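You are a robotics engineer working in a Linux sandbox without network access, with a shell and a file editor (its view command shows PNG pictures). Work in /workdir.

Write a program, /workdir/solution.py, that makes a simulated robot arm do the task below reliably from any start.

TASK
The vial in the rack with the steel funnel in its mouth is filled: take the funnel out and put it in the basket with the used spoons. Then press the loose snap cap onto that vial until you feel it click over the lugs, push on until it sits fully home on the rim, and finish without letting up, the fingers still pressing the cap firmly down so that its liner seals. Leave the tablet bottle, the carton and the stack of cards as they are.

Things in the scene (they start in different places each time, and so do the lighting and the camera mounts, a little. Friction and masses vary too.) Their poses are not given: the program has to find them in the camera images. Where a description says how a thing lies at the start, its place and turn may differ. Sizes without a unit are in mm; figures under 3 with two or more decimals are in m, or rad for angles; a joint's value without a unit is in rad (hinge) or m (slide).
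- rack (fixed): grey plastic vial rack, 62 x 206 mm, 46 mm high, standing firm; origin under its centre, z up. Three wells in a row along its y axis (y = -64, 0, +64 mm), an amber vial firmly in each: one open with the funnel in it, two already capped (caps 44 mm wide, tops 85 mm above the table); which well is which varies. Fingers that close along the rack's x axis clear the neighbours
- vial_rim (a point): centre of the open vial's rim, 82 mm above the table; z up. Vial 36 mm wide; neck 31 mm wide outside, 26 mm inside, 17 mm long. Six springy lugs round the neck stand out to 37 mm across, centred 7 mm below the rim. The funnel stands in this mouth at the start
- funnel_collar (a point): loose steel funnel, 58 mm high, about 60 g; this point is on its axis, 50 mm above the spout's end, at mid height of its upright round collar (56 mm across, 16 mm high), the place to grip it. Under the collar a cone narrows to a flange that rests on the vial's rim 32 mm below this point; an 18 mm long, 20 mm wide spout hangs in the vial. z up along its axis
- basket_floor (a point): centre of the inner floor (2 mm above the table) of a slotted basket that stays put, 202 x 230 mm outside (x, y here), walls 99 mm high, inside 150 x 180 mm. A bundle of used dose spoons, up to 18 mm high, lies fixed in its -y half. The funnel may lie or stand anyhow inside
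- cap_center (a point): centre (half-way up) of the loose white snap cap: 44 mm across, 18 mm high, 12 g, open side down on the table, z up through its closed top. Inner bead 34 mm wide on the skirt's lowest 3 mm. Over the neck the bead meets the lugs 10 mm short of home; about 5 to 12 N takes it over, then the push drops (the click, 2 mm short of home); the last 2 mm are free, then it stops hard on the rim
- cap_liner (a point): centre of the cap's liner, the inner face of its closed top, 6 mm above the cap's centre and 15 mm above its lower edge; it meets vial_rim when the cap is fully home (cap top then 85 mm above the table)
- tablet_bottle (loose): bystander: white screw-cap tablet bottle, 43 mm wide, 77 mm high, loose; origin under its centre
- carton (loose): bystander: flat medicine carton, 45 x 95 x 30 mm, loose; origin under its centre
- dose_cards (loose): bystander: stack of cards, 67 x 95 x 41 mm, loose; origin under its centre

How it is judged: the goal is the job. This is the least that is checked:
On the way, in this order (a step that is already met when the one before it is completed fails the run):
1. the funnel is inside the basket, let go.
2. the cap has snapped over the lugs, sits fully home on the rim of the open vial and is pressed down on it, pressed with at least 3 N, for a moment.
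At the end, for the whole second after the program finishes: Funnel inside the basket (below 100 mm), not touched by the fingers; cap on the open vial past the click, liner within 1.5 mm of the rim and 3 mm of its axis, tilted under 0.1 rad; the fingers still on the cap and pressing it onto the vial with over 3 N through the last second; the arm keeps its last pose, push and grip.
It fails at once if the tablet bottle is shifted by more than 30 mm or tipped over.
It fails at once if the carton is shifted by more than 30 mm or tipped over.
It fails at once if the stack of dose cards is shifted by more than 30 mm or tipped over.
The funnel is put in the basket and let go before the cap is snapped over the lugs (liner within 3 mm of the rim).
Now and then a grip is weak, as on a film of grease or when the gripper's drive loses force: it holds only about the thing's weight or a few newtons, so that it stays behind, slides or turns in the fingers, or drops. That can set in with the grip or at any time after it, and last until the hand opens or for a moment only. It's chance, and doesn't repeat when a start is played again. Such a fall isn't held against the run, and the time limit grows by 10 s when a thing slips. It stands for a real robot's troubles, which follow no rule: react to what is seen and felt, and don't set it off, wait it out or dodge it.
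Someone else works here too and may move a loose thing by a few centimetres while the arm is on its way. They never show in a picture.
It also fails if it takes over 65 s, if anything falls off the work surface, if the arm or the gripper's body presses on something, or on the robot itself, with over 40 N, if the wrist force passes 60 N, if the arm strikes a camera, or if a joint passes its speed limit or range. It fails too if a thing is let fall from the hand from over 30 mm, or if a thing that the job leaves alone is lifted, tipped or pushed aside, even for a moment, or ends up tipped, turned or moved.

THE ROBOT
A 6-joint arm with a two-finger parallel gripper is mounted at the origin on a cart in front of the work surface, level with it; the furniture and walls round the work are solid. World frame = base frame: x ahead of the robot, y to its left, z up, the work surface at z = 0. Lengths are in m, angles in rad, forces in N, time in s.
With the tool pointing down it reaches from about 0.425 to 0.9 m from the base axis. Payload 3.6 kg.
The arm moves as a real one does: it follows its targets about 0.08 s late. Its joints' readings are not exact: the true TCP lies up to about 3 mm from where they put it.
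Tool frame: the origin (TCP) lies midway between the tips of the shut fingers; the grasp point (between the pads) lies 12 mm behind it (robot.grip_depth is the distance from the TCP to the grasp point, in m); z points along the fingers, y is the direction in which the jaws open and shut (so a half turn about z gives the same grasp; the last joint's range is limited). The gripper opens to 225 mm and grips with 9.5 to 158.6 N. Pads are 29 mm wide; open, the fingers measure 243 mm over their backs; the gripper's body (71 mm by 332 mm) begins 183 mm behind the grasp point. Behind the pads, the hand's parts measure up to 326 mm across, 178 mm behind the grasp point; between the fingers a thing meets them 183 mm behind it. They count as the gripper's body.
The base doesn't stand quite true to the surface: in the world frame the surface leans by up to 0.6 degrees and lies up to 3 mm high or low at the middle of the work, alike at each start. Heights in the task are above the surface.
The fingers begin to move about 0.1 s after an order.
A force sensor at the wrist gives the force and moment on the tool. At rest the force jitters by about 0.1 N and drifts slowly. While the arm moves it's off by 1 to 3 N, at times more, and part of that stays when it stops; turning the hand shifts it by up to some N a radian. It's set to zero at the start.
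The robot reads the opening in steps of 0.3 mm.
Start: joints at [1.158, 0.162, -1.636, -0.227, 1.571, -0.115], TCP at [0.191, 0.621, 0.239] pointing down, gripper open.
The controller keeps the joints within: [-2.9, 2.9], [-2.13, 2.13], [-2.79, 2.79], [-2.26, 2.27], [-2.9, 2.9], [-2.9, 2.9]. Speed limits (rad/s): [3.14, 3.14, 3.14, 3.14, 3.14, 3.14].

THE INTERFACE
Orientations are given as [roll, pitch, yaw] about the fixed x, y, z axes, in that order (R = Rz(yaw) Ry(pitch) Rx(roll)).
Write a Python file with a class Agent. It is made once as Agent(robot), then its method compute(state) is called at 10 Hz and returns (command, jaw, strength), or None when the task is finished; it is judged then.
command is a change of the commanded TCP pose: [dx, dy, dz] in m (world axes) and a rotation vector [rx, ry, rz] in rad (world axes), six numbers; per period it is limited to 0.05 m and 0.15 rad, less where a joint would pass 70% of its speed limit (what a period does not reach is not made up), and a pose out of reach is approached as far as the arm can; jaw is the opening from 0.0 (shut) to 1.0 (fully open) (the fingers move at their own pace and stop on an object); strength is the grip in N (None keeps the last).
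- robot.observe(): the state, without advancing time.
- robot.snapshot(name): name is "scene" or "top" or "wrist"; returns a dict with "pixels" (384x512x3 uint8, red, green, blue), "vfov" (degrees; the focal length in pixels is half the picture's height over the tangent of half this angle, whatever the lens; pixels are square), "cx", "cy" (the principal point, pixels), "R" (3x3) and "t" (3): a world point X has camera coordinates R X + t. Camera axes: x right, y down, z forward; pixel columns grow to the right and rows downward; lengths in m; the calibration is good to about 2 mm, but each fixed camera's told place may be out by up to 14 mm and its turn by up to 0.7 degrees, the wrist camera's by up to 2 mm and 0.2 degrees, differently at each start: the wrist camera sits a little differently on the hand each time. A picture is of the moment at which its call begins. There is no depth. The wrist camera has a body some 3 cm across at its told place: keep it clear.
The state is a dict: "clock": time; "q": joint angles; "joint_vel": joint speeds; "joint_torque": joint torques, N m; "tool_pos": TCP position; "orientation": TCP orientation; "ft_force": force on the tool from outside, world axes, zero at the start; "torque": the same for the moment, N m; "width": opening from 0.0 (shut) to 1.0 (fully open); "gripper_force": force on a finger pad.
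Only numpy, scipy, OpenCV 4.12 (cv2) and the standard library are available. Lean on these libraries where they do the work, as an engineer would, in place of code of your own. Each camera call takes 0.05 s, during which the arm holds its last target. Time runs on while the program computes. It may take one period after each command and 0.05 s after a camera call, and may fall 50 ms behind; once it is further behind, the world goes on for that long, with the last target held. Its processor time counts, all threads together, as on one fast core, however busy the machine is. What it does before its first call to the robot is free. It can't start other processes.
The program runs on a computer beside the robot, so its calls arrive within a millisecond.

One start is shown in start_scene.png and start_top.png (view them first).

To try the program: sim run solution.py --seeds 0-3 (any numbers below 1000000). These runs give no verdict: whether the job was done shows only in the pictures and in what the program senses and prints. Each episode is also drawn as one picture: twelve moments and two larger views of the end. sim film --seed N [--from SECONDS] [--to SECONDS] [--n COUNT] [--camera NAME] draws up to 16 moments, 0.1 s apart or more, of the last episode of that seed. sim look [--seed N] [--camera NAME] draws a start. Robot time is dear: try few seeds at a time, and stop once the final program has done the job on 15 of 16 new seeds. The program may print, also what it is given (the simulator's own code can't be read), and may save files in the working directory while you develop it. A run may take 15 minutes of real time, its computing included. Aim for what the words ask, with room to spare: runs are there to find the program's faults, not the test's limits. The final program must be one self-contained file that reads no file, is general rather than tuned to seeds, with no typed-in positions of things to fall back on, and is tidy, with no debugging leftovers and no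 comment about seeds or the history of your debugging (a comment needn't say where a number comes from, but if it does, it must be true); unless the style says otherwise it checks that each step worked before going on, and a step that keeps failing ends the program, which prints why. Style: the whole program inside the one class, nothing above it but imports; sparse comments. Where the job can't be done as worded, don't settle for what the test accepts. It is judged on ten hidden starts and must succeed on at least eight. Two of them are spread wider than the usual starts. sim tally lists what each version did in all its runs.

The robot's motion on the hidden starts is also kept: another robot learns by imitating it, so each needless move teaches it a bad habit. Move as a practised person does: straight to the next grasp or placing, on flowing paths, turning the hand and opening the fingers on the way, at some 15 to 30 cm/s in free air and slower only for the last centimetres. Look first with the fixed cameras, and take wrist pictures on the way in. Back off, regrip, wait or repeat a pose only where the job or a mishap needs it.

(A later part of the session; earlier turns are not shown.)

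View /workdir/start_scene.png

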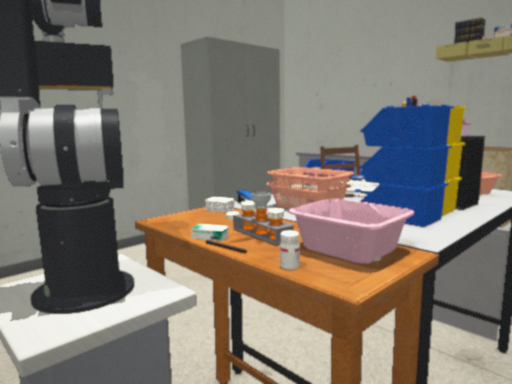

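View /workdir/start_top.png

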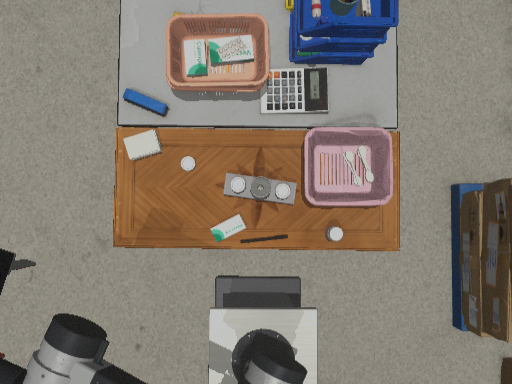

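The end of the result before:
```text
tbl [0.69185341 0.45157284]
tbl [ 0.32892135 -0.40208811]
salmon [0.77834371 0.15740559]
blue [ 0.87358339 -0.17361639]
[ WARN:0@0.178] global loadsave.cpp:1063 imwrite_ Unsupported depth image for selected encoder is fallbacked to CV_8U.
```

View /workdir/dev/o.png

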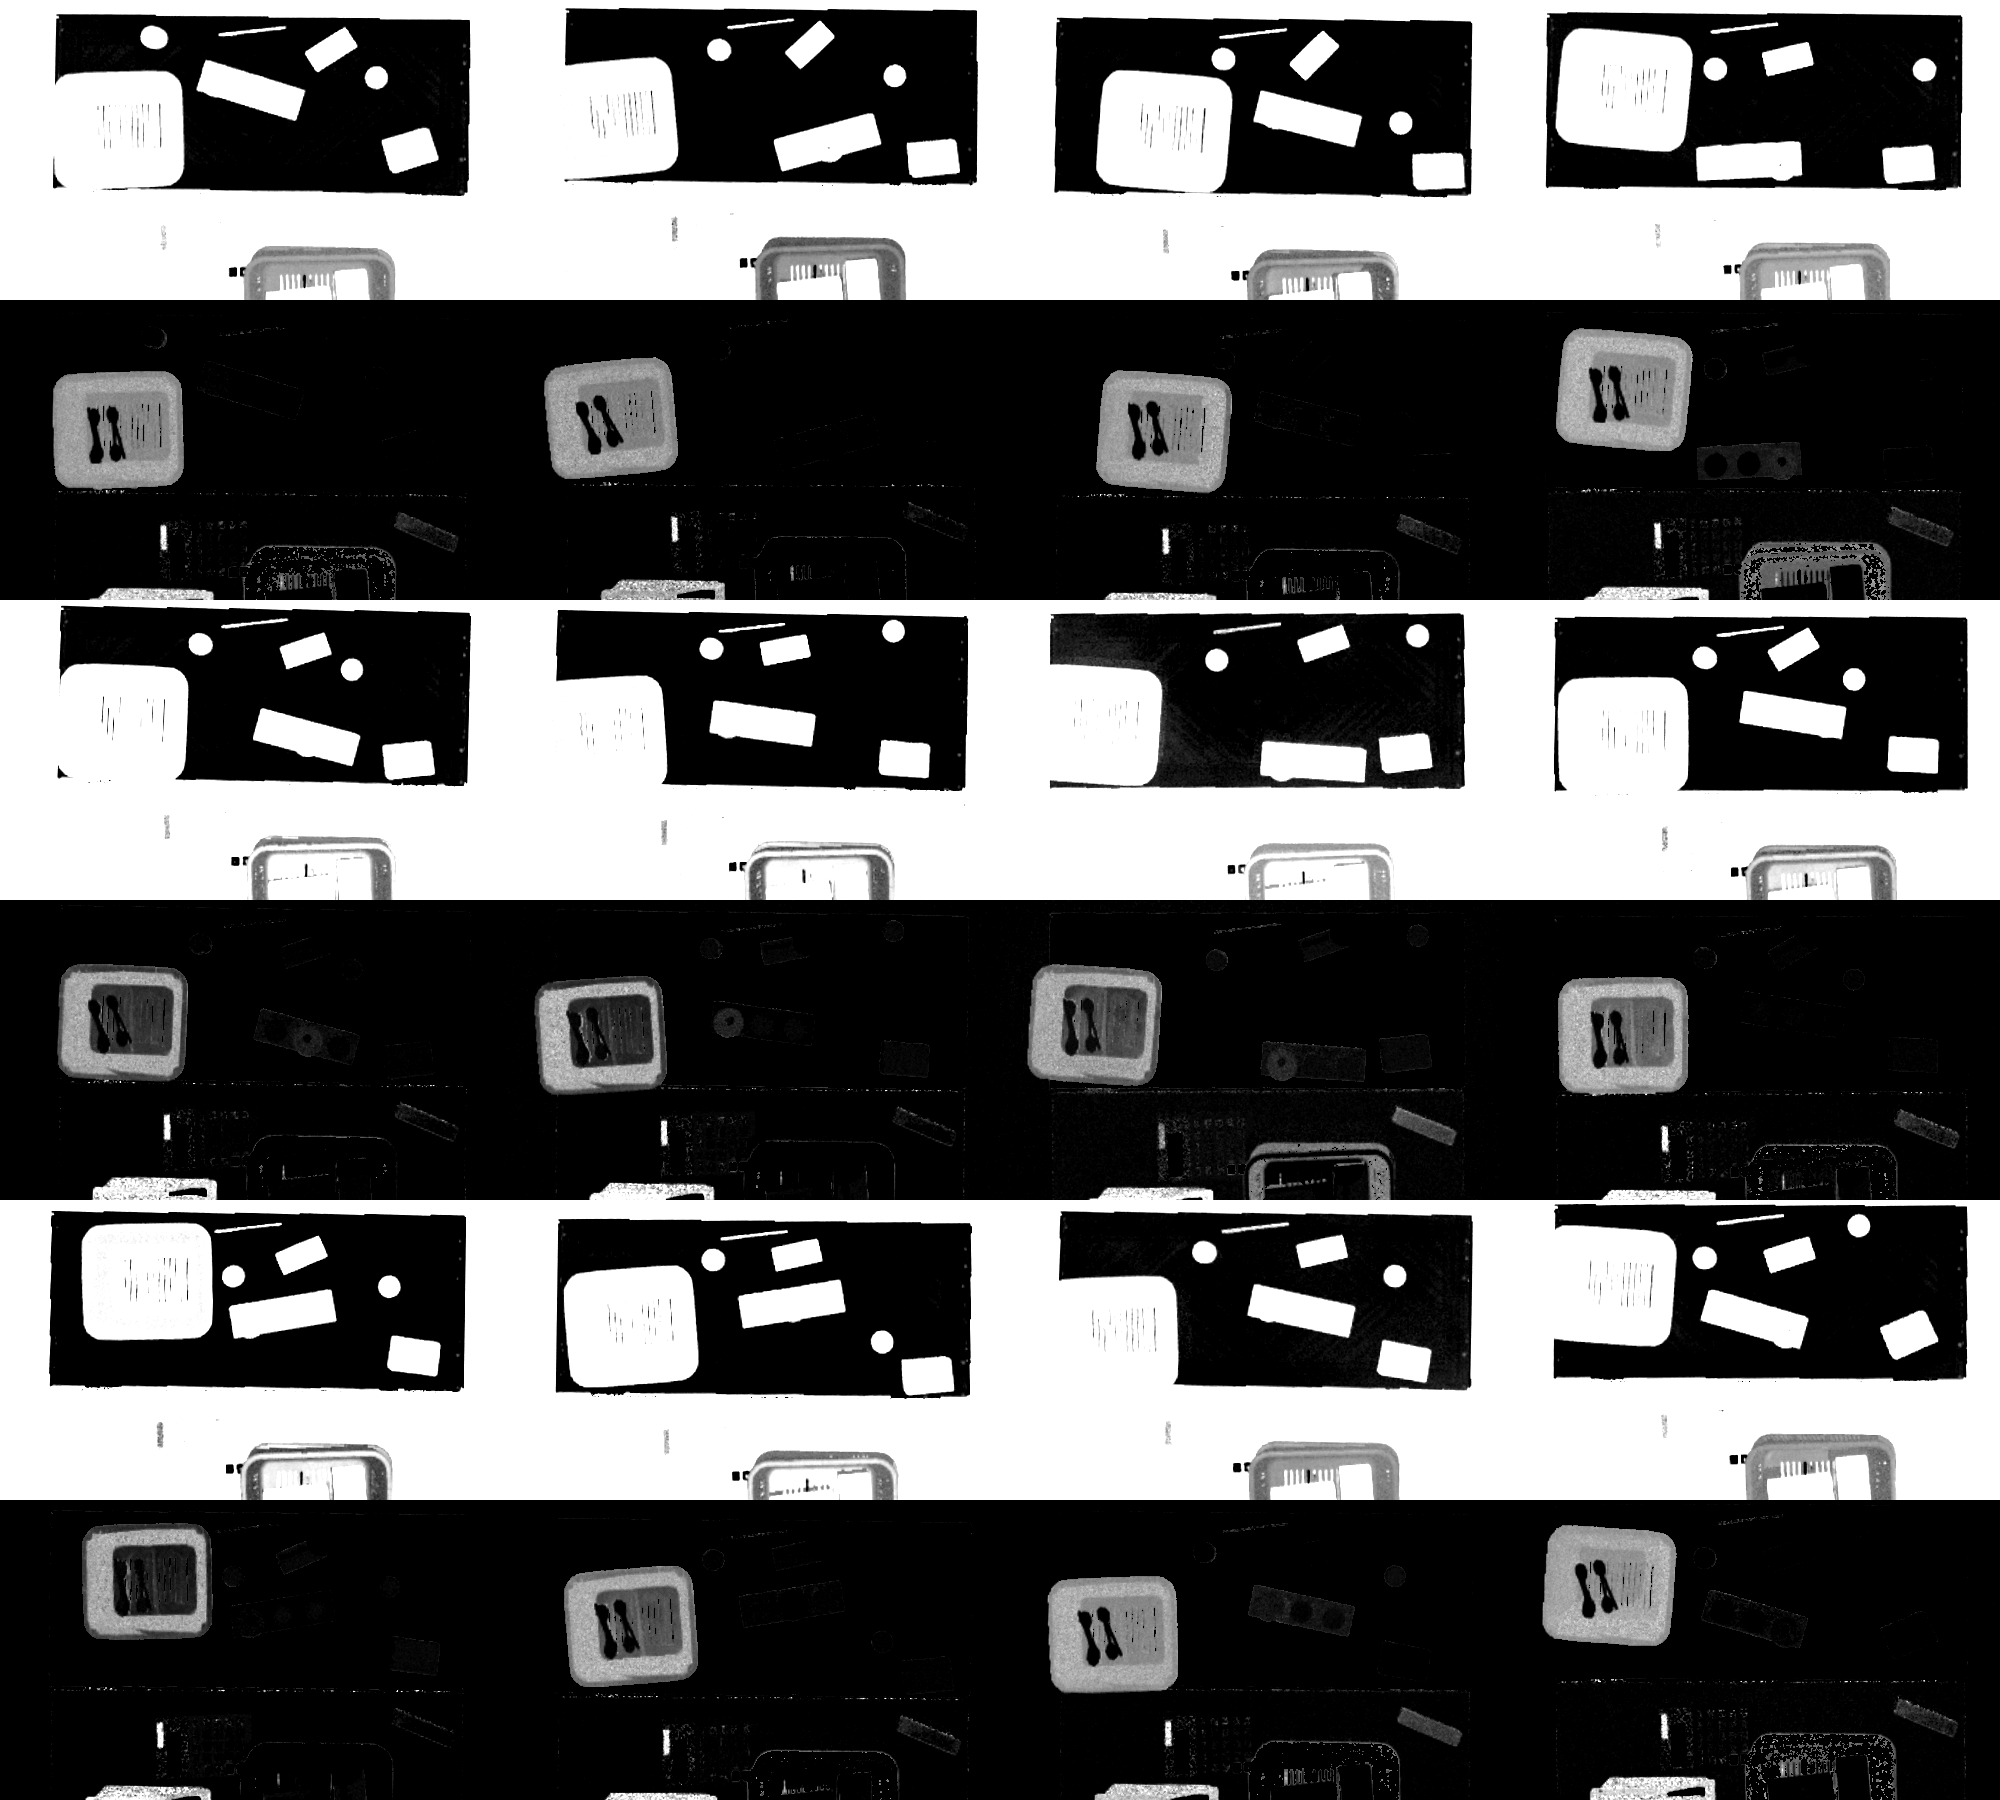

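```bash
cd /workdir/dev; cat > core.py <<'E'
import cv2
import numpy as np
from scipy.spatial.transform import Rotation


class Core:
    GRID=0.003
    def picture(self, name):
        shot = self.robot.snapshot(name)
        return self.cam(shot)
    @staticmethod
    def cam(shot):
        f = shot["pixels"].shape[0] / 2 / np.tan(np.radians(shot["vfov"]) / 2)
        K = np.array([[f, 0, shot["cx"]], [0, f, shot["cy"]], [0, 0, 1]])
        R, t = np.array(shot["R"]), np.array(shot["t"])
        return {"rgb": shot["pixels"], "P": K @ np.c_[R, t], "eye": -R.T @ t}
    @staticmethod
    def plan_view(pic, z, corner, res, size):
        H = pic["P"] @ np.array([[res, 0, corner[0]], [0, res, corner[1]], [0, 0, z], [0, 0, 1]])
        return cv2.warpPerspective(pic["rgb"], H, size, flags=cv2.INTER_LINEAR | cv2.WARP_INVERSE_MAP).astype(np.float32)
    @staticmethod
    def lift(pic, xy, z0, z1):
        e = pic["eye"]
        return e[:2] + (xy - e[:2]) * (e[2] - z1) / (e[2] - z0)
    @staticmethod
    def not_wood(rgb):
        return np.clip((rgb[..., 2] / (rgb[..., 0] + 1) - 0.45) / 0.25, 0, 1)
    def survey(self,pic):
        res, corner, z = 0.003, np.array([0.2, -0.6]), 0.046
        rgb = self.plan_view(pic, z, corner, res, (240, 400))
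        other = self.not_wood(rgb)
        r, g, b = cv2.GaussianBlur(rgb, (3, 3), 0).transpose(2, 0, 1)
        def biggest(mask):
            cs, _ = cv2.findContours(mask.astype(np.uint8), cv2.RETR_EXTERNAL, cv2.CHAIN_APPROX_SIMPLE)
            return cv2.convexHull(max(cs, key=cv2.contourArea))
        table = cv2.fillConvexPoly(np.zeros(other.shape, np.uint8), biggest((other < 0.2)&(r>30)), 1)
        pink = ((r + b) / 2 - g > 0.07 * (g + 10)) & (b > 0.85 * g) & (r > b*.95)
        hull = biggest(cv2.morphologyEx(pink.astype(np.uint8), cv2.MORPH_OPEN, np.ones((3, 3))))
        c, size, deg = cv2.minAreaRect(hull)
        self.basket = self.lift(pic, corner + res * np.array(c), z, 0.099)
        self.basket_yaw = np.radians((deg + 45) % 90 - 45)
        things = other * table * cv2.fillConvexPoly(np.ones(other.shape, np.uint8), hull, 0)
        things = things.astype(np.float32)
        u, v = np.meshgrid(*[np.arange(-42, 43) * res] * 2)
        best = (-1,)
        for yaw in np.radians(np.arange(-90, 90, 4)):
            out = np.maximum(abs(u * np.cos(yaw) + v * np.sin(yaw)) - 0.031, abs(v * np.cos(yaw) - u * np.sin(yaw)) - 0.103)
            inner, outer = out < 0, (out > 0) & (out < 0.012)
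            score = cv2.filter2D(things, -1, (inner / inner.sum() - outer / outer.sum()).astype(np.float32))
            _, top, _, at = cv2.minMaxLoc(score)
            best = max(best, (top, yaw, at))
        self.rs=best[0]
        yaw=best[1]; rack = corner + res * np.array(best[2])
        along = np.array([-np.sin(yaw), np.cos(yaw)])
        wells = rack + np.outer([-0.064, 0, 0.064], along)
        shade = [np.percentile(self.plan_view(pic, 0.085, w - 0.015, res, (11, 11)).min(2), 70) for w in wells]
        self.shade=shade
        self.wells=wells; self.open=int(np.argmin(shade)); self.rack_yaw=yaw
        d = np.hypot(u, v)[30:-30, 30:-30]
        inner, outer = d < 0.020, (d > 0.026) & (d < 0.034)
        score = cv2.filter2D(things, -1, (inner / inner.sum() - outer / outer.sum()).astype(np.float32))
        self.discs=[]
        for _ in range(3):
            _, top, _, at = cv2.minMaxLoc(score)
            self.discs.append((round(top,2),self.lift(pic, corner + res * np.array(at), z, 0.018).round(3)))
            cv2.circle(score, at, 12, 0, -1)
if __name__=='__main__':
    import pickle,time
    for s in range(12):
        d=pickle.load(open(f'seed{s}.pkl','rb'));a=Core();t=time.time();a.survey(a.cam(d['top']))
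        print(s,round(time.time()-t,3),a.basket.round(3),round(a.basket_yaw,2),round(a.rs,2),a.wells[1].round(3),round(a.rack_yaw,2),a.open,np.round(a.shade),a.discs)
E
python3 core.py
cat > probe.py <<'E'
import sys,pickle;sys.path.insert(0,'/workdir/dev')
from core import *
class Agent(Core):
    def __init__(s,robot):
        s.robot=robot; top=robot.snapshot('top'); s.survey(s.cam(top)); s.s=robot.observe()
        s.cmd=s.s['tool_pos'].copy(); s.rot=Rotation.from_euler('xyz',s.s['orientation']); s.log=[];s.pics=[]; s.g=s.run()
        s.key=int(top['t'][0]*1e5)
    def go(s,p,yaw,jaw,T):
        p0=s.cmd.copy(); r=(Rotation.from_euler('xyz',[np.pi,0,yaw])*s.rot.inv()).as_rotvec();n=int(T*10);l=0
        for i in range(1,n+4):
            x=min(i/n,1);x=x*x*(3-2*x); d=(np.array(p)-p0)*(x-l); dr=r*(x-l);l=x
            s.cmd=s.cmd+d;s.rot=Rotation.from_rotvec(dr)*s.rot
            if i%3==0 or i==n+3: s.pics.append((s.robot.observe(),s.robot.snapshot('wrist')))
            yield np.r_[d,dr],jaw,30
    def run(s):
        y=np.pi/2+s.rack_yaw;w=s.wells[s.open]
        yield from s.go([*w,.15],y,.4,2.4)
        yield from s.go([*s.basket,.16],y,.4,1.2)
        c=max(s.discs[:2],key=lambda d:d[1][1])[1]
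        yield from s.go([*c,.15],y,.35,2.2)
        yield from s.go([*c,.05],y,.35,.8)
        pickle.dump((s.log,s.pics),open(f'/workdir/dev/p_{s.key}.pkl','wb'));print(s.key)
    def compute(s,st):
        s.s=st;s.log.append((st,s.cmd.copy()));return next(s.g,None)
E
cd ..; sim run dev/probe.py --seeds 8; sim run dev/probe.py --seeds 11
```

```text
0 1.061 [ 0.556 -0.253] 0.0 0.88 [0.479 0.   ] -0.31 0 [132. 193. 194.] [(1.0, array([0.455, 0.252])), (0.96, array([ 0.373, -0.197])), (0.67, array([0.382, 0.188]))]
1 1.08 [ 0.531 -0.265] 0.1 0.81 [0.581 0.153] 0.24 1 [173. 113. 172.] [(1.0, array([ 0.397, -0.065])), (1.0, array([0.449, 0.292])), (0.69, array([0.367, 0.143]))]
2 1.223 [ 0.557 -0.164] -0.08 0.86 [0.536 0.114] -0.24 0 [117. 195. 196.] [(1.0, array([ 0.416, -0.056])), (1.0, array([0.547, 0.302])), (0.67, array([0.431, 0.106]))]
3 1.156 [ 0.477 -0.241] -0.09 0.74 [ 0.62  -0.003] 0.03 2 [200. 201. 116.] [(1.0, array([ 0.437, -0.074])), (1.0, array([0.437, 0.351])), (0.68, array([0.41 , 0.103]))]
4 1.064 [ 0.545 -0.247] -0.03 0.85 [0.572 0.111] -0.24 1 [186. 121. 186.] [(1.0, array([ 0.385, -0.102])), (1.0, array([0.437, 0.204])), (0.69, array([0.391, 0.14 ]))]
5 1.079 [ 0.567 -0.288] 0.08 0.83 [0.545 0.024] -0.1 0 [113. 180. 180.] [(1.0, array([ 0.395, -0.08 ])), (0.98, array([0.364, 0.289])), (0.69, array([0.404, 0.042]))]
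6 1.059 [ 0.543 -0.298] -0.07 0.71 [0.623 0.126] -0.03 0 [114. 167. 167.] [(1.0, array([ 0.419, -0.071])), (1.0, array([0.37 , 0.338])), (0.67, array([0.376, 0.177]))]
7 1.015 [ 0.565 -0.241] 0.0 0.88 [0.527 0.084] -0.17 2 [175. 175.  99.] [(1.0, array([ 0.416, -0.093])), (1.0, array([0.456, 0.21 ])), (0.68, array([0.382, 0.112]))]
8 1.009 [ 0.463 -0.199] 0.0 0.84 [0.527 0.063] 0.17 0 [125. 184. 184.] [(1.0, array([ 0.453, -0.038])), (1.0, array([0.471, 0.28 ])), (0.69, array([0.398, 0.13 ]))]
9 1.034 [ 0.546 -0.228] 0.08 0.85 [0.506 0.084] 0.17 1 [189. 123. 189.] [(1.0, array([ 0.419, -0.077])), (1.0, array([0.584, 0.265])), (0.67, array([0.404, 0.121]))]
10 0.982 [ 0.562 -0.262] 0.03 0.85 [0.521 0.102] -0.24 0 [125. 196. 194.] [(1.0, array([ 0.404, -0.092])), (1.0, array([0.45 , 0.293])), (0.68, array([0.395, 0.173]))]
11 0.994 [ 0.468 -0.269] -0.07 0.81 [0.536 0.009] -0.31 2 [184. 184. 107.] [(1.0, array([ 0.416, -0.093])), (1.0, array([0.349, 0.219])), (0.67, array([0.401, 0.106]))]
seed 8: ran (10.86 s, 0.36 s of it while the program computed)
  peaks (forces smoothed over 0.04 s; joint_speed as a share of its limit): {'wrist_N': 12.07, 'joint_speed': 0.39}; upsets: ['cap was moved 16 mm at 7.1 s']
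  printed:
    5358
seed 8 drawn, picture: /workdir/pics/film_13_8.png
1 run
seed 11: ran (11.1 s, 0.6 s of it while the program computed)
  peaks (forces smoothed over 0.04 s; joint_speed as a share of its limit): {'wrist_N': 11.47, 'joint_speed': 0.27}
  printed:
    4962
seed 11 drawn, picture: /workdir/pics/film_14_11.png
1 run
```

```bash
cd /workdir/dev; cat > v.py <<'E'
import pickle,cv2,numpy as np,sys
np.set_printoptions(precision=4,suppress=True,linewidth=160)
for k in (5358,4962):
    log,pics=pickle.load(open(f'p_{k}.pkl','rb'))
    idx=[2,4,6,8,10,13,16,17,18,20,22,len(pics)-1]
    L=[cv2.putText(pics[i][1]['pixels'][...,::-1].copy(),f"{i} {pics[i][0]['tool_pos'].round(3)}",(5,370),0,.6,(255,255,255)) for i in idx]
    cv2.imwrite(f'w{k}.png',np.vstack([np.hstack(L[i:i+4]) for i in range(0,12,4)]))
for st,c in log[:50]: print(round(st['clock'],2),st['tool_pos'],(c-st['tool_pos'])*1000,st['ft_force'].round(1),round(st['width'],3))
E
python3 v.py
```

View /workdir/dev/w5358.png

View /workdir/dev/w4962.png

View /workdir/pics/film_14_11.png

```text
0.65 [0.1906 0.6211 0.238 ] [0. 0. 0.] [-0.  -0.   0.1] 1.001
0.75 [0.1907 0.6211 0.2381] [ 1.7481 -2.7203 -0.5435] [-0.6  1.5 -0. ] 1.001
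0.85 [0.193  0.6165 0.2375] [ 4.7585 -6.2241 -1.1725] [-0.2  0.2  0.4] 0.963
1.0 [0.2    0.6065 0.236 ] [ 6.2463 -9.0312 -1.7454] [-1.4  2.   1.5] 0.875
1.1 [0.2095 0.5926 0.2339] [  8.1197 -12.2892  -2.3879] [-2.3  1.3  0.7] 0.816
1.2 [0.2219 0.5743 0.2311] [  9.6821 -14.9276  -2.9361] [0.3 0.7 0.9] 0.756
1.35 [0.2373 0.5513 0.2276] [ 10.4092 -16.3253  -3.2911] [-2.6  3.   0.3] 0.666
1.45 [0.2533 0.5273 0.2237] [ 12.3352 -19.4482  -3.8107] [ 0.7 -1.1 -0.5] 0.606
1.55 [0.2719 0.4994 0.2194] [ 13.3513 -21.146   -4.144 ] [-0.9  1.2  0.2] 0.545
1.7 [0.293  0.4677 0.2144] [ 13.1961 -20.9897  -4.1801] [-4.7  5.1  0.9] 0.455
1.8 [0.3132 0.4373 0.2095] [ 14.7592 -23.5622  -4.5852] [ 0.1 -0.3  1.7] 0.409
1.9 [0.3352 0.4041 0.2042] [ 15.1986 -24.2108  -4.6607] [ 0.3 -0.1 -0.3] 0.401
2.05 [0.3589 0.3682 0.1984] [ 14.3025 -22.6543  -4.4304] [-2.7  5.   1.1] 0.4
2.15 [0.3806 0.3356 0.1933] [ 15.3858 -24.5181  -4.7263] [ 1.6  0.3 -1. ] 0.4
2.25 [0.4032 0.3014 0.1877] [ 15.2628 -24.1239  -4.5843] [-0.5 -0.6  0.7] 0.4
2.4 [0.4264 0.2659 0.1836] [ 13.8129 -21.5975  -5.7619] [-2.7  1.6  1.3] 0.4
2.5 [0.4476 0.2355 0.1809] [ 13.4973 -22.7344  -8.065 ] [-0.  -0.9  2.8] 0.4
2.6 [0.4678 0.2044 0.176 ] [ 12.9042 -21.2081  -7.9101] [0.4 0.8 2.2] 0.4
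2.75 [0.4852 0.1733 0.1686] [ 13.5404 -17.2932  -4.8106] [-1.8  3.7  2. ] 0.4
2.85 [0.4992 0.1483 0.1622] [ 15.6763 -16.6108  -2.3665] [ 0.3 -0.9  1.1] 0.4
2.95 [0.5144 0.1251 0.1585] [ 14.3051 -14.3489  -1.931 ] [ 0.6 -1.6  1.4] 0.4
3.1 [0.5285 0.1043 0.1553] [ 11.565  -10.7007  -1.5073] [-1.4  1.1  1.5] 0.4
3.2 [0.54   0.0895 0.1536] [ 8.5822 -8.8197 -1.8246] [-0.2 -1.4  0.3] 0.4
3.3 [0.5487 0.078  0.1518] [ 5.26   -5.3216 -1.3169] [ 0.8 -1.1 -0.6] 0.4
3.45 [0.554  0.0715 0.1506] [ 1.7795 -1.6206 -0.5867] [0.3 0.2 0.7] 0.4
3.55 [0.5554 0.07   0.1504] [ 0.3366 -0.1764 -0.4072] [ 0.  -0.6  0.9] 0.4
3.65 [0.5557 0.07   0.1504] [ 0.1045 -0.1179 -0.4383] [-0.   0.1  0.5] 0.4
3.8 [0.5558 0.07   0.1505] [-0.0195 -0.1114 -0.4902] [-0.  -0.1  0.1] 0.4
3.9 [0.5561 0.0683 0.1505] [-2.0284 -5.0973 -0.3004] [ 0.4  1.9 -0.8] 0.4
4.0 [0.5561 0.0579 0.1516] [ -6.8734 -13.0947  -0.8684] [3.1 2.7 1.4] 0.4
4.15 [0.5505 0.0354 0.1525] [ -8.4171 -18.4673  -0.9689] [-0.8  3.1 -1.6] 0.4
4.25 [0.5442 0.0061 0.1543] [-11.1761 -24.0795  -1.6773] [-0.2  3.5 -1.7] 0.4
4.35 [ 0.5357 -0.0306  0.156 ] [-12.9272 -26.9443  -2.2598] [ 3.1 -0.  -0.1] 0.4
4.5 [ 0.5245 -0.0729  0.1572] [-12.6282 -26.5526  -2.1995] [1.1 4.5 0.1] 0.4
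4.6 [ 0.5142 -0.1131  0.1584] [-13.2408 -28.3177  -2.1576] [-1.   1.9  0.7] 0.4
4.7 [ 0.5021 -0.1541  0.1585] [-11.3826 -26.9255  -1.0625] [-0.8 -0.8 -1.1] 0.4
4.85 [ 0.4883 -0.1929  0.1585] [ -6.6685 -23.0062  -0.0485] [ 1.3  5.2 -0.1] 0.4
4.95 [ 0.4807 -0.2238  0.1604] [ -6.2116 -19.9784  -1.1562] [ 1.9 -1.9 -0.5] 0.4
5.05 [ 0.474  -0.2489  0.1614] [ -4.3465 -13.3041  -1.5524] [-1.6 -3.2  0.7] 0.4
5.2 [ 0.4696 -0.2645  0.1616] [-1.6572 -4.3047 -1.6157] [0.2 0.8 0.1] 0.4
5.3 [ 0.4685 -0.2683  0.1613] [-0.5457 -0.5945 -1.3455] [-0.3 -1.2  0.4] 0.4
5.4 [ 0.4684 -0.2684  0.161 ] [-0.4706 -0.4671 -1.0346] [0.2 0.1 0.5] 0.4
5.55 [ 0.4684 -0.2684  0.1607] [-0.4253 -0.4949 -0.7353] [-0.   0.2  0.2] 0.4
5.65 [ 0.4683 -0.2683  0.1606] [-1.0392  2.3503 -0.6821] [-0.3  0.1  0.1] 0.4
5.75 [ 0.4685 -0.2661  0.1611] [-3.3619  8.5724 -1.3807] [ 0.3 -3.3  1.3] 0.365
5.9 [ 0.4658 -0.2552  0.1608] [-3.8289 11.084  -1.3209] [ 1.4 -2.3  0.9] 0.35
6.0 [ 0.4616 -0.2396  0.1601] [-3.9892 13.2207 -0.9998] [ 0.5 -1.3 -1.1] 0.35
6.1 [ 0.4568 -0.2198  0.1598] [-4.4772 15.079  -1.1218] [-0.4 -0.8  1.5] 0.35
6.25 [ 0.4509 -0.1962  0.1595] [-4.6635 16.3847 -1.3532] [ 1.4 -4.6 -0.4] 0.35
6.35 [ 0.4449 -0.1714  0.159 ] [-5.3902 19.2405 -1.3786] [ 0.5 -3.  -1.2] 0.35
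```

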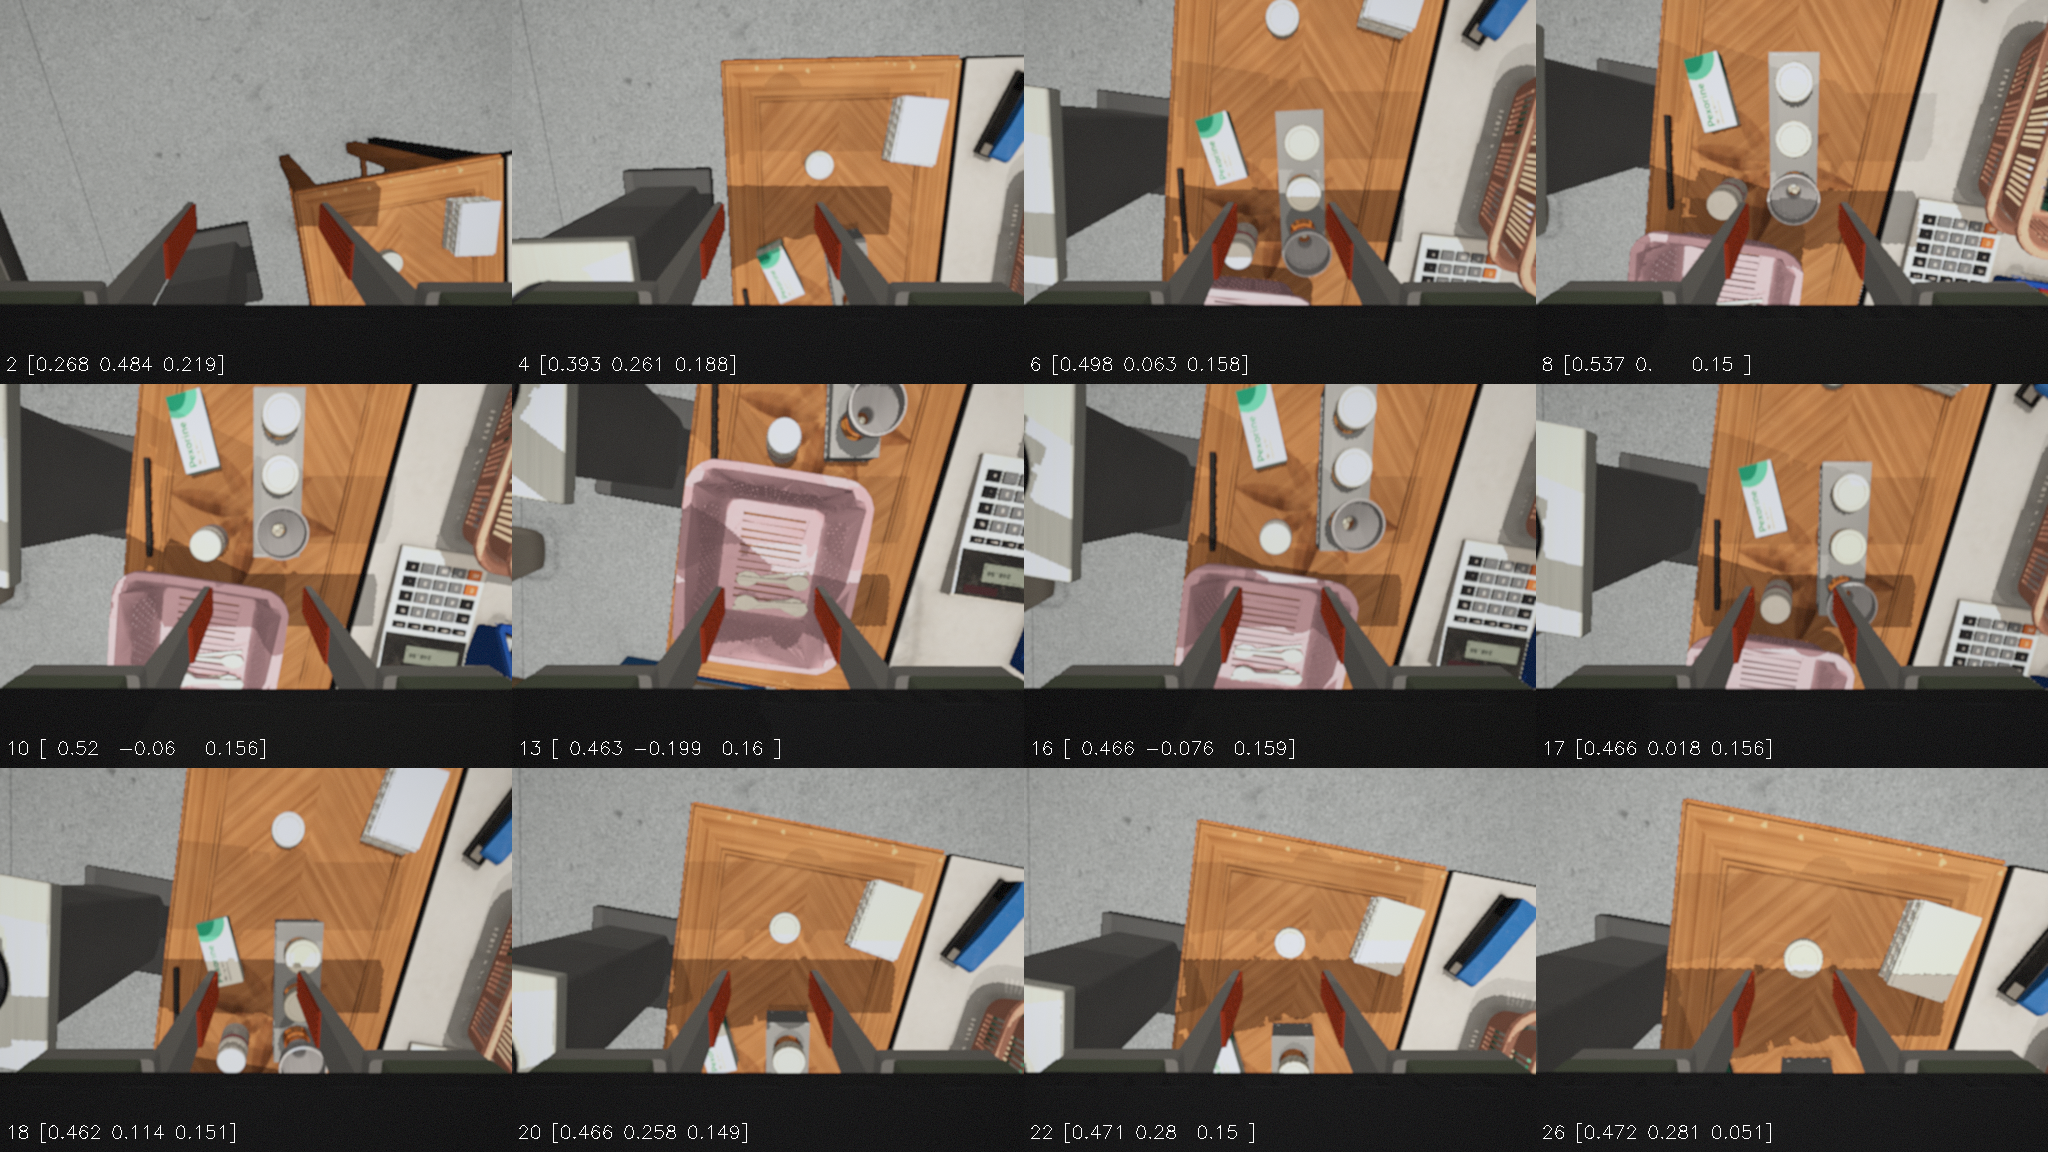

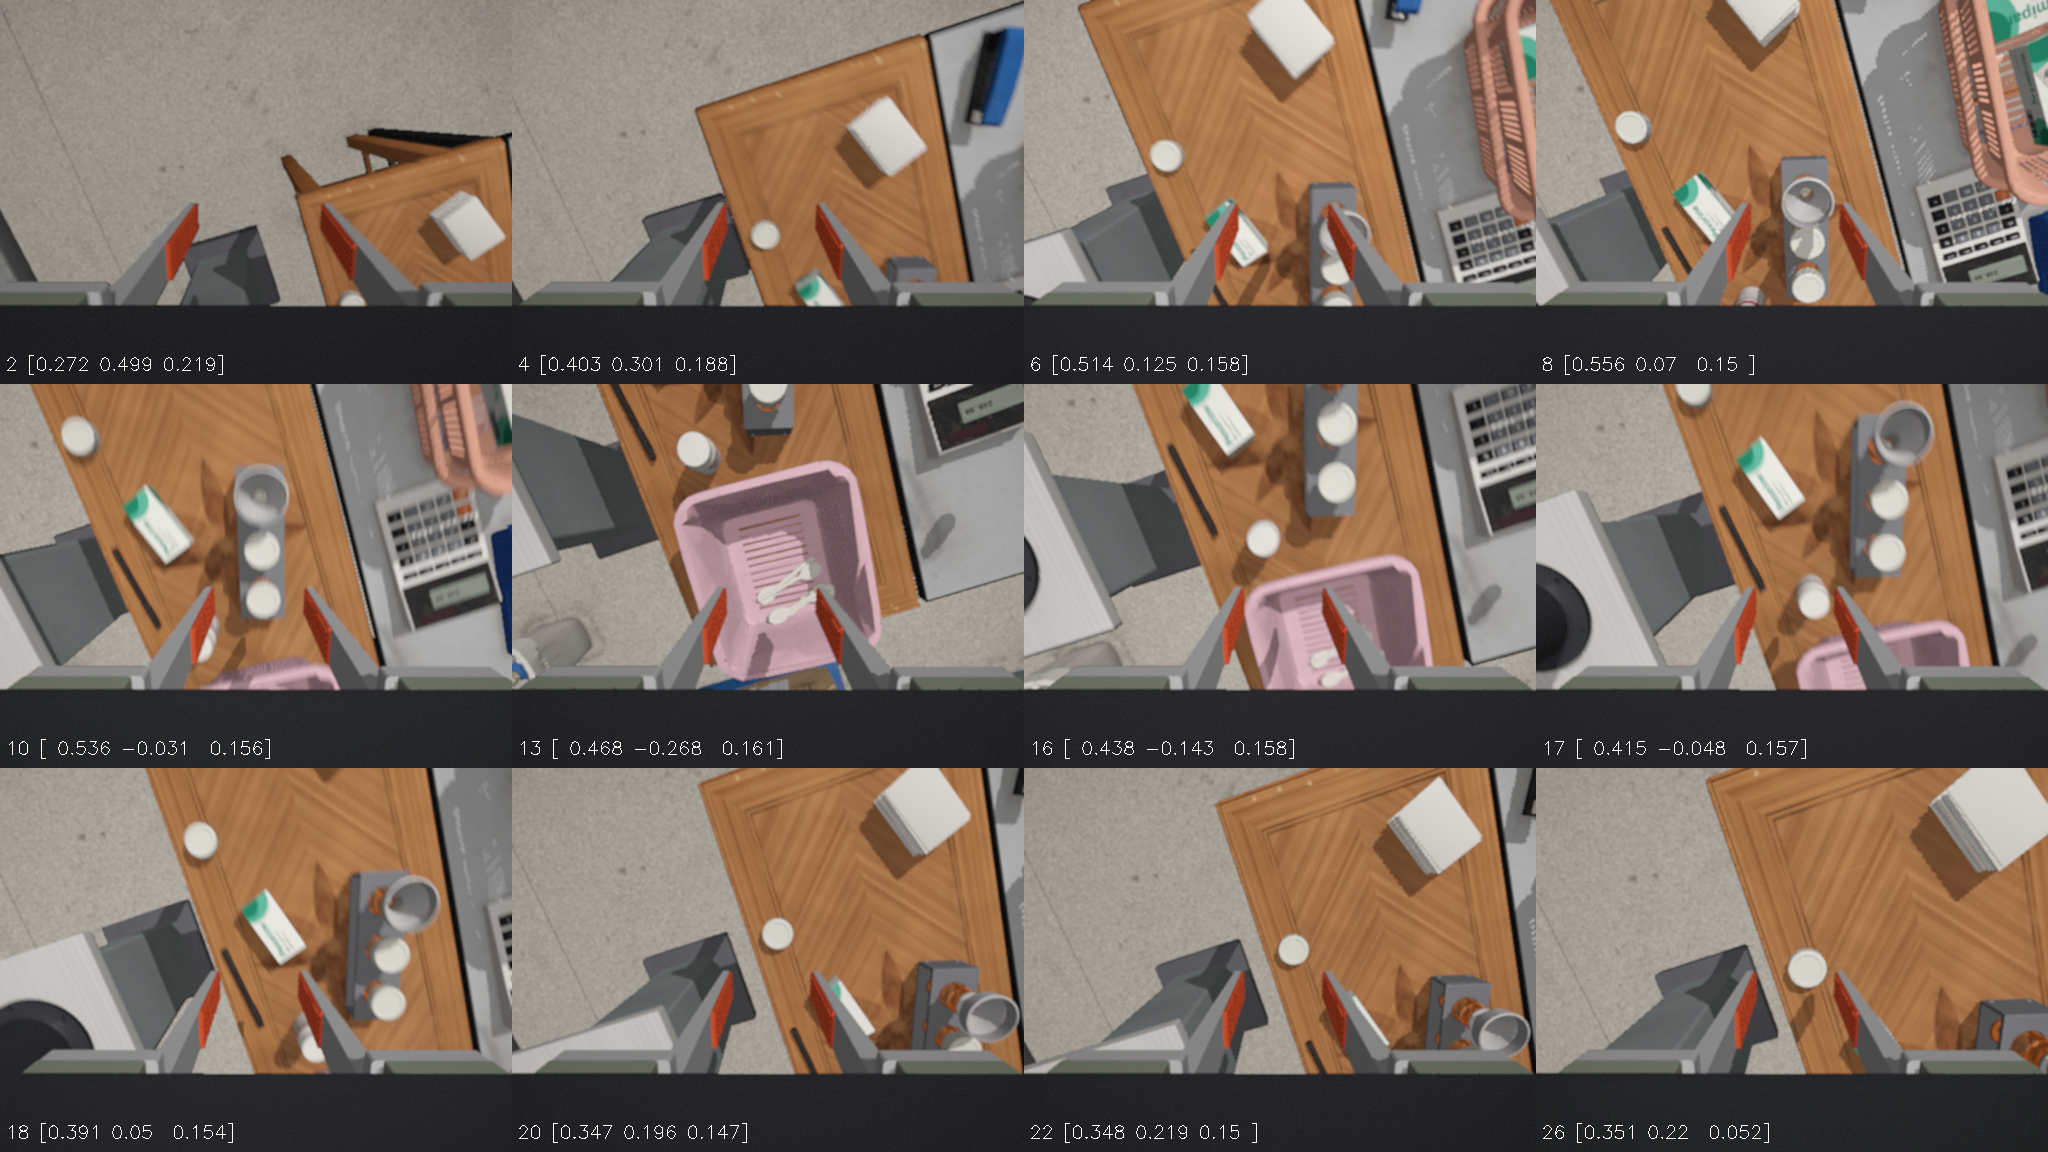

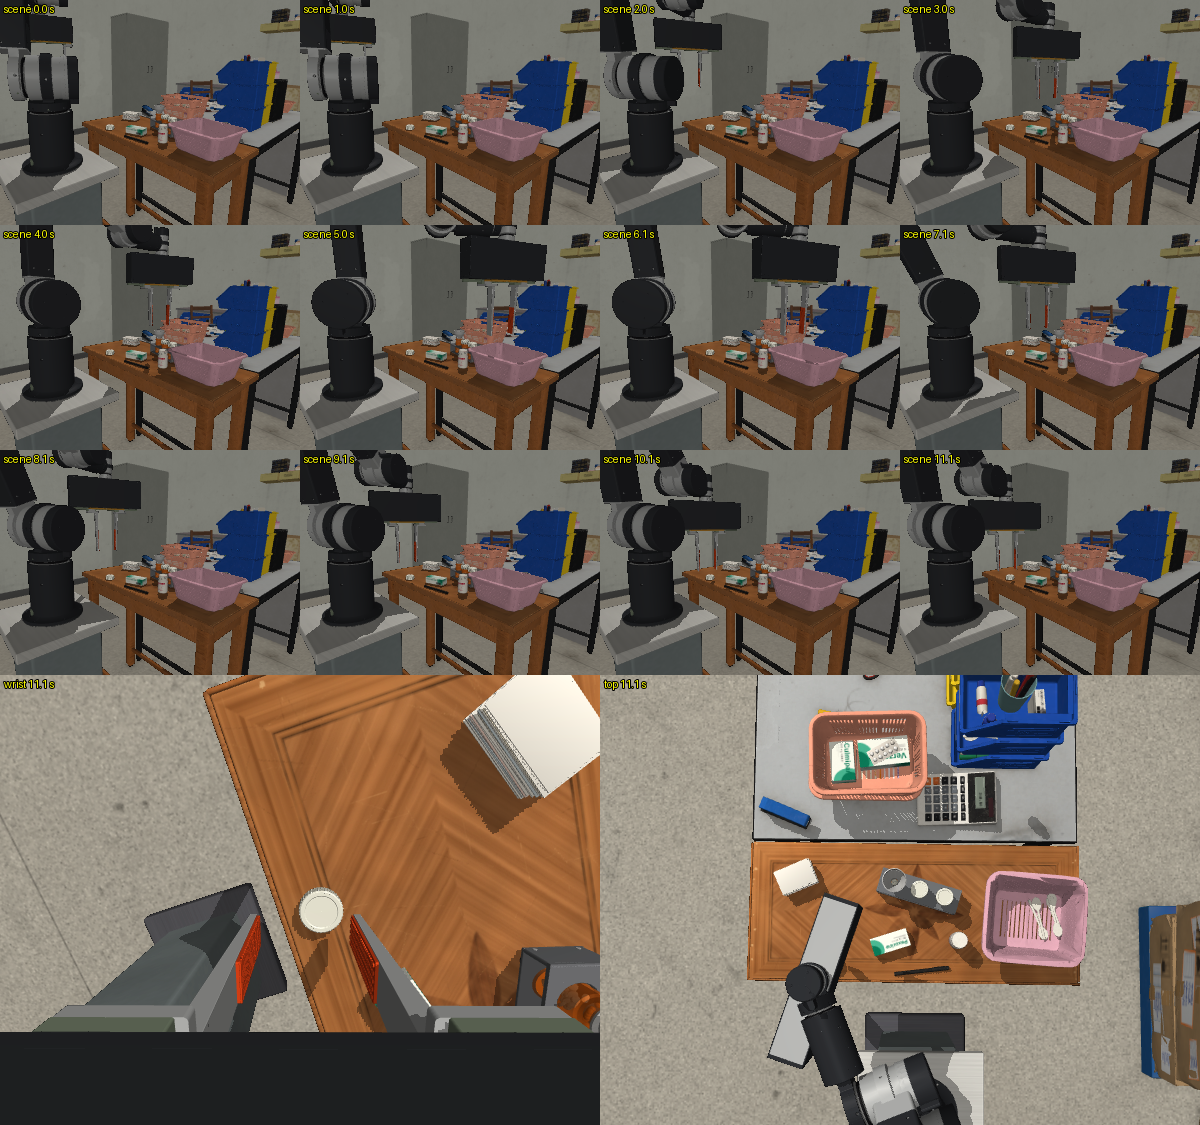

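```bash
cd /workdir/dev; cat > z.py <<'E'
import pickle,cv2,numpy as np,sys
L=[]
for k,boxes in ((5358,[(8,200,50),(8,200,130),(10,220,70),(26,210,130)]),(4962,[(8,210,150),(10,200,80),(26,210,140),(13,130,10)])):
    log,pics=pickle.load(open(f'p_{k}.pkl','rb'))
    L.append(np.hstack([cv2.resize(pics[i][1]['pixels'][y:y+120,x:x+120,::-1],None,fx=4,fy=4,interpolation=cv2.INTER_CUBIC) for i,x,y in boxes]))
cv2.imwrite('o.png',np.vstack(L))
from scipy.spatial.transform import Rotation as Ro
np.set_printoptions(precision=4,suppress=True,linewidth=160)
for st,c in pics[:12]:
    Rt=Ro.from_euler('xyz',st['orientation']).as_matrix();R=np.array(c['R'])
    print(Rt.T@(-R.T@c['t']-st['tool_pos']),Ro.from_matrix(Rt.T@R.T).as_rotvec(),st['orientation'])
E
python3 z.py
```

View /workdir/dev/o.png

```text
[ 0.095  -0.0026 -0.2953] [-0.1814 -0.1813  1.5629] [-3.1413  0.002   1.2716]
[ 0.095  -0.0026 -0.2953] [-0.1813 -0.1813  1.5629] [-3.1415  0.0005  1.2711]
[ 0.095  -0.0026 -0.2953] [-0.1814 -0.1813  1.5629] [ 3.1416 -0.0001  1.2687]
[ 0.095  -0.0026 -0.2953] [-0.1813 -0.1813  1.5629] [ 3.1412 -0.0002  1.2656]
[ 0.095  -0.0026 -0.2953] [-0.1813 -0.1813  1.5629] [3.1409 0.0002 1.2624]
[ 0.095  -0.0026 -0.2952] [-0.1814 -0.1813  1.5629] [ 3.1345 -0.0038  1.2595]
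[ 0.095  -0.0026 -0.2953] [-0.1813 -0.1813  1.5629] [-3.1403  0.0014  1.2572]
[ 0.095  -0.0026 -0.2953] [-0.1814 -0.1813  1.5629] [3.1414 0.0007 1.2565]
[ 0.095  -0.0026 -0.2953] [-0.1814 -0.1813  1.5629] [ 3.1415 -0.0005  1.2567]
[ 0.095  -0.0026 -0.2953] [-0.1813 -0.1813  1.5629] [ 3.14   -0.0026  1.2574]
[ 0.095  -0.0026 -0.2953] [-0.1814 -0.1813  1.5629] [ 3.1329 -0.0031  1.2565]
[ 0.095  -0.0026 -0.2953] [-0.1813 -0.1813  1.5629] [ 3.1346 -0.0018  1.256 ]
```

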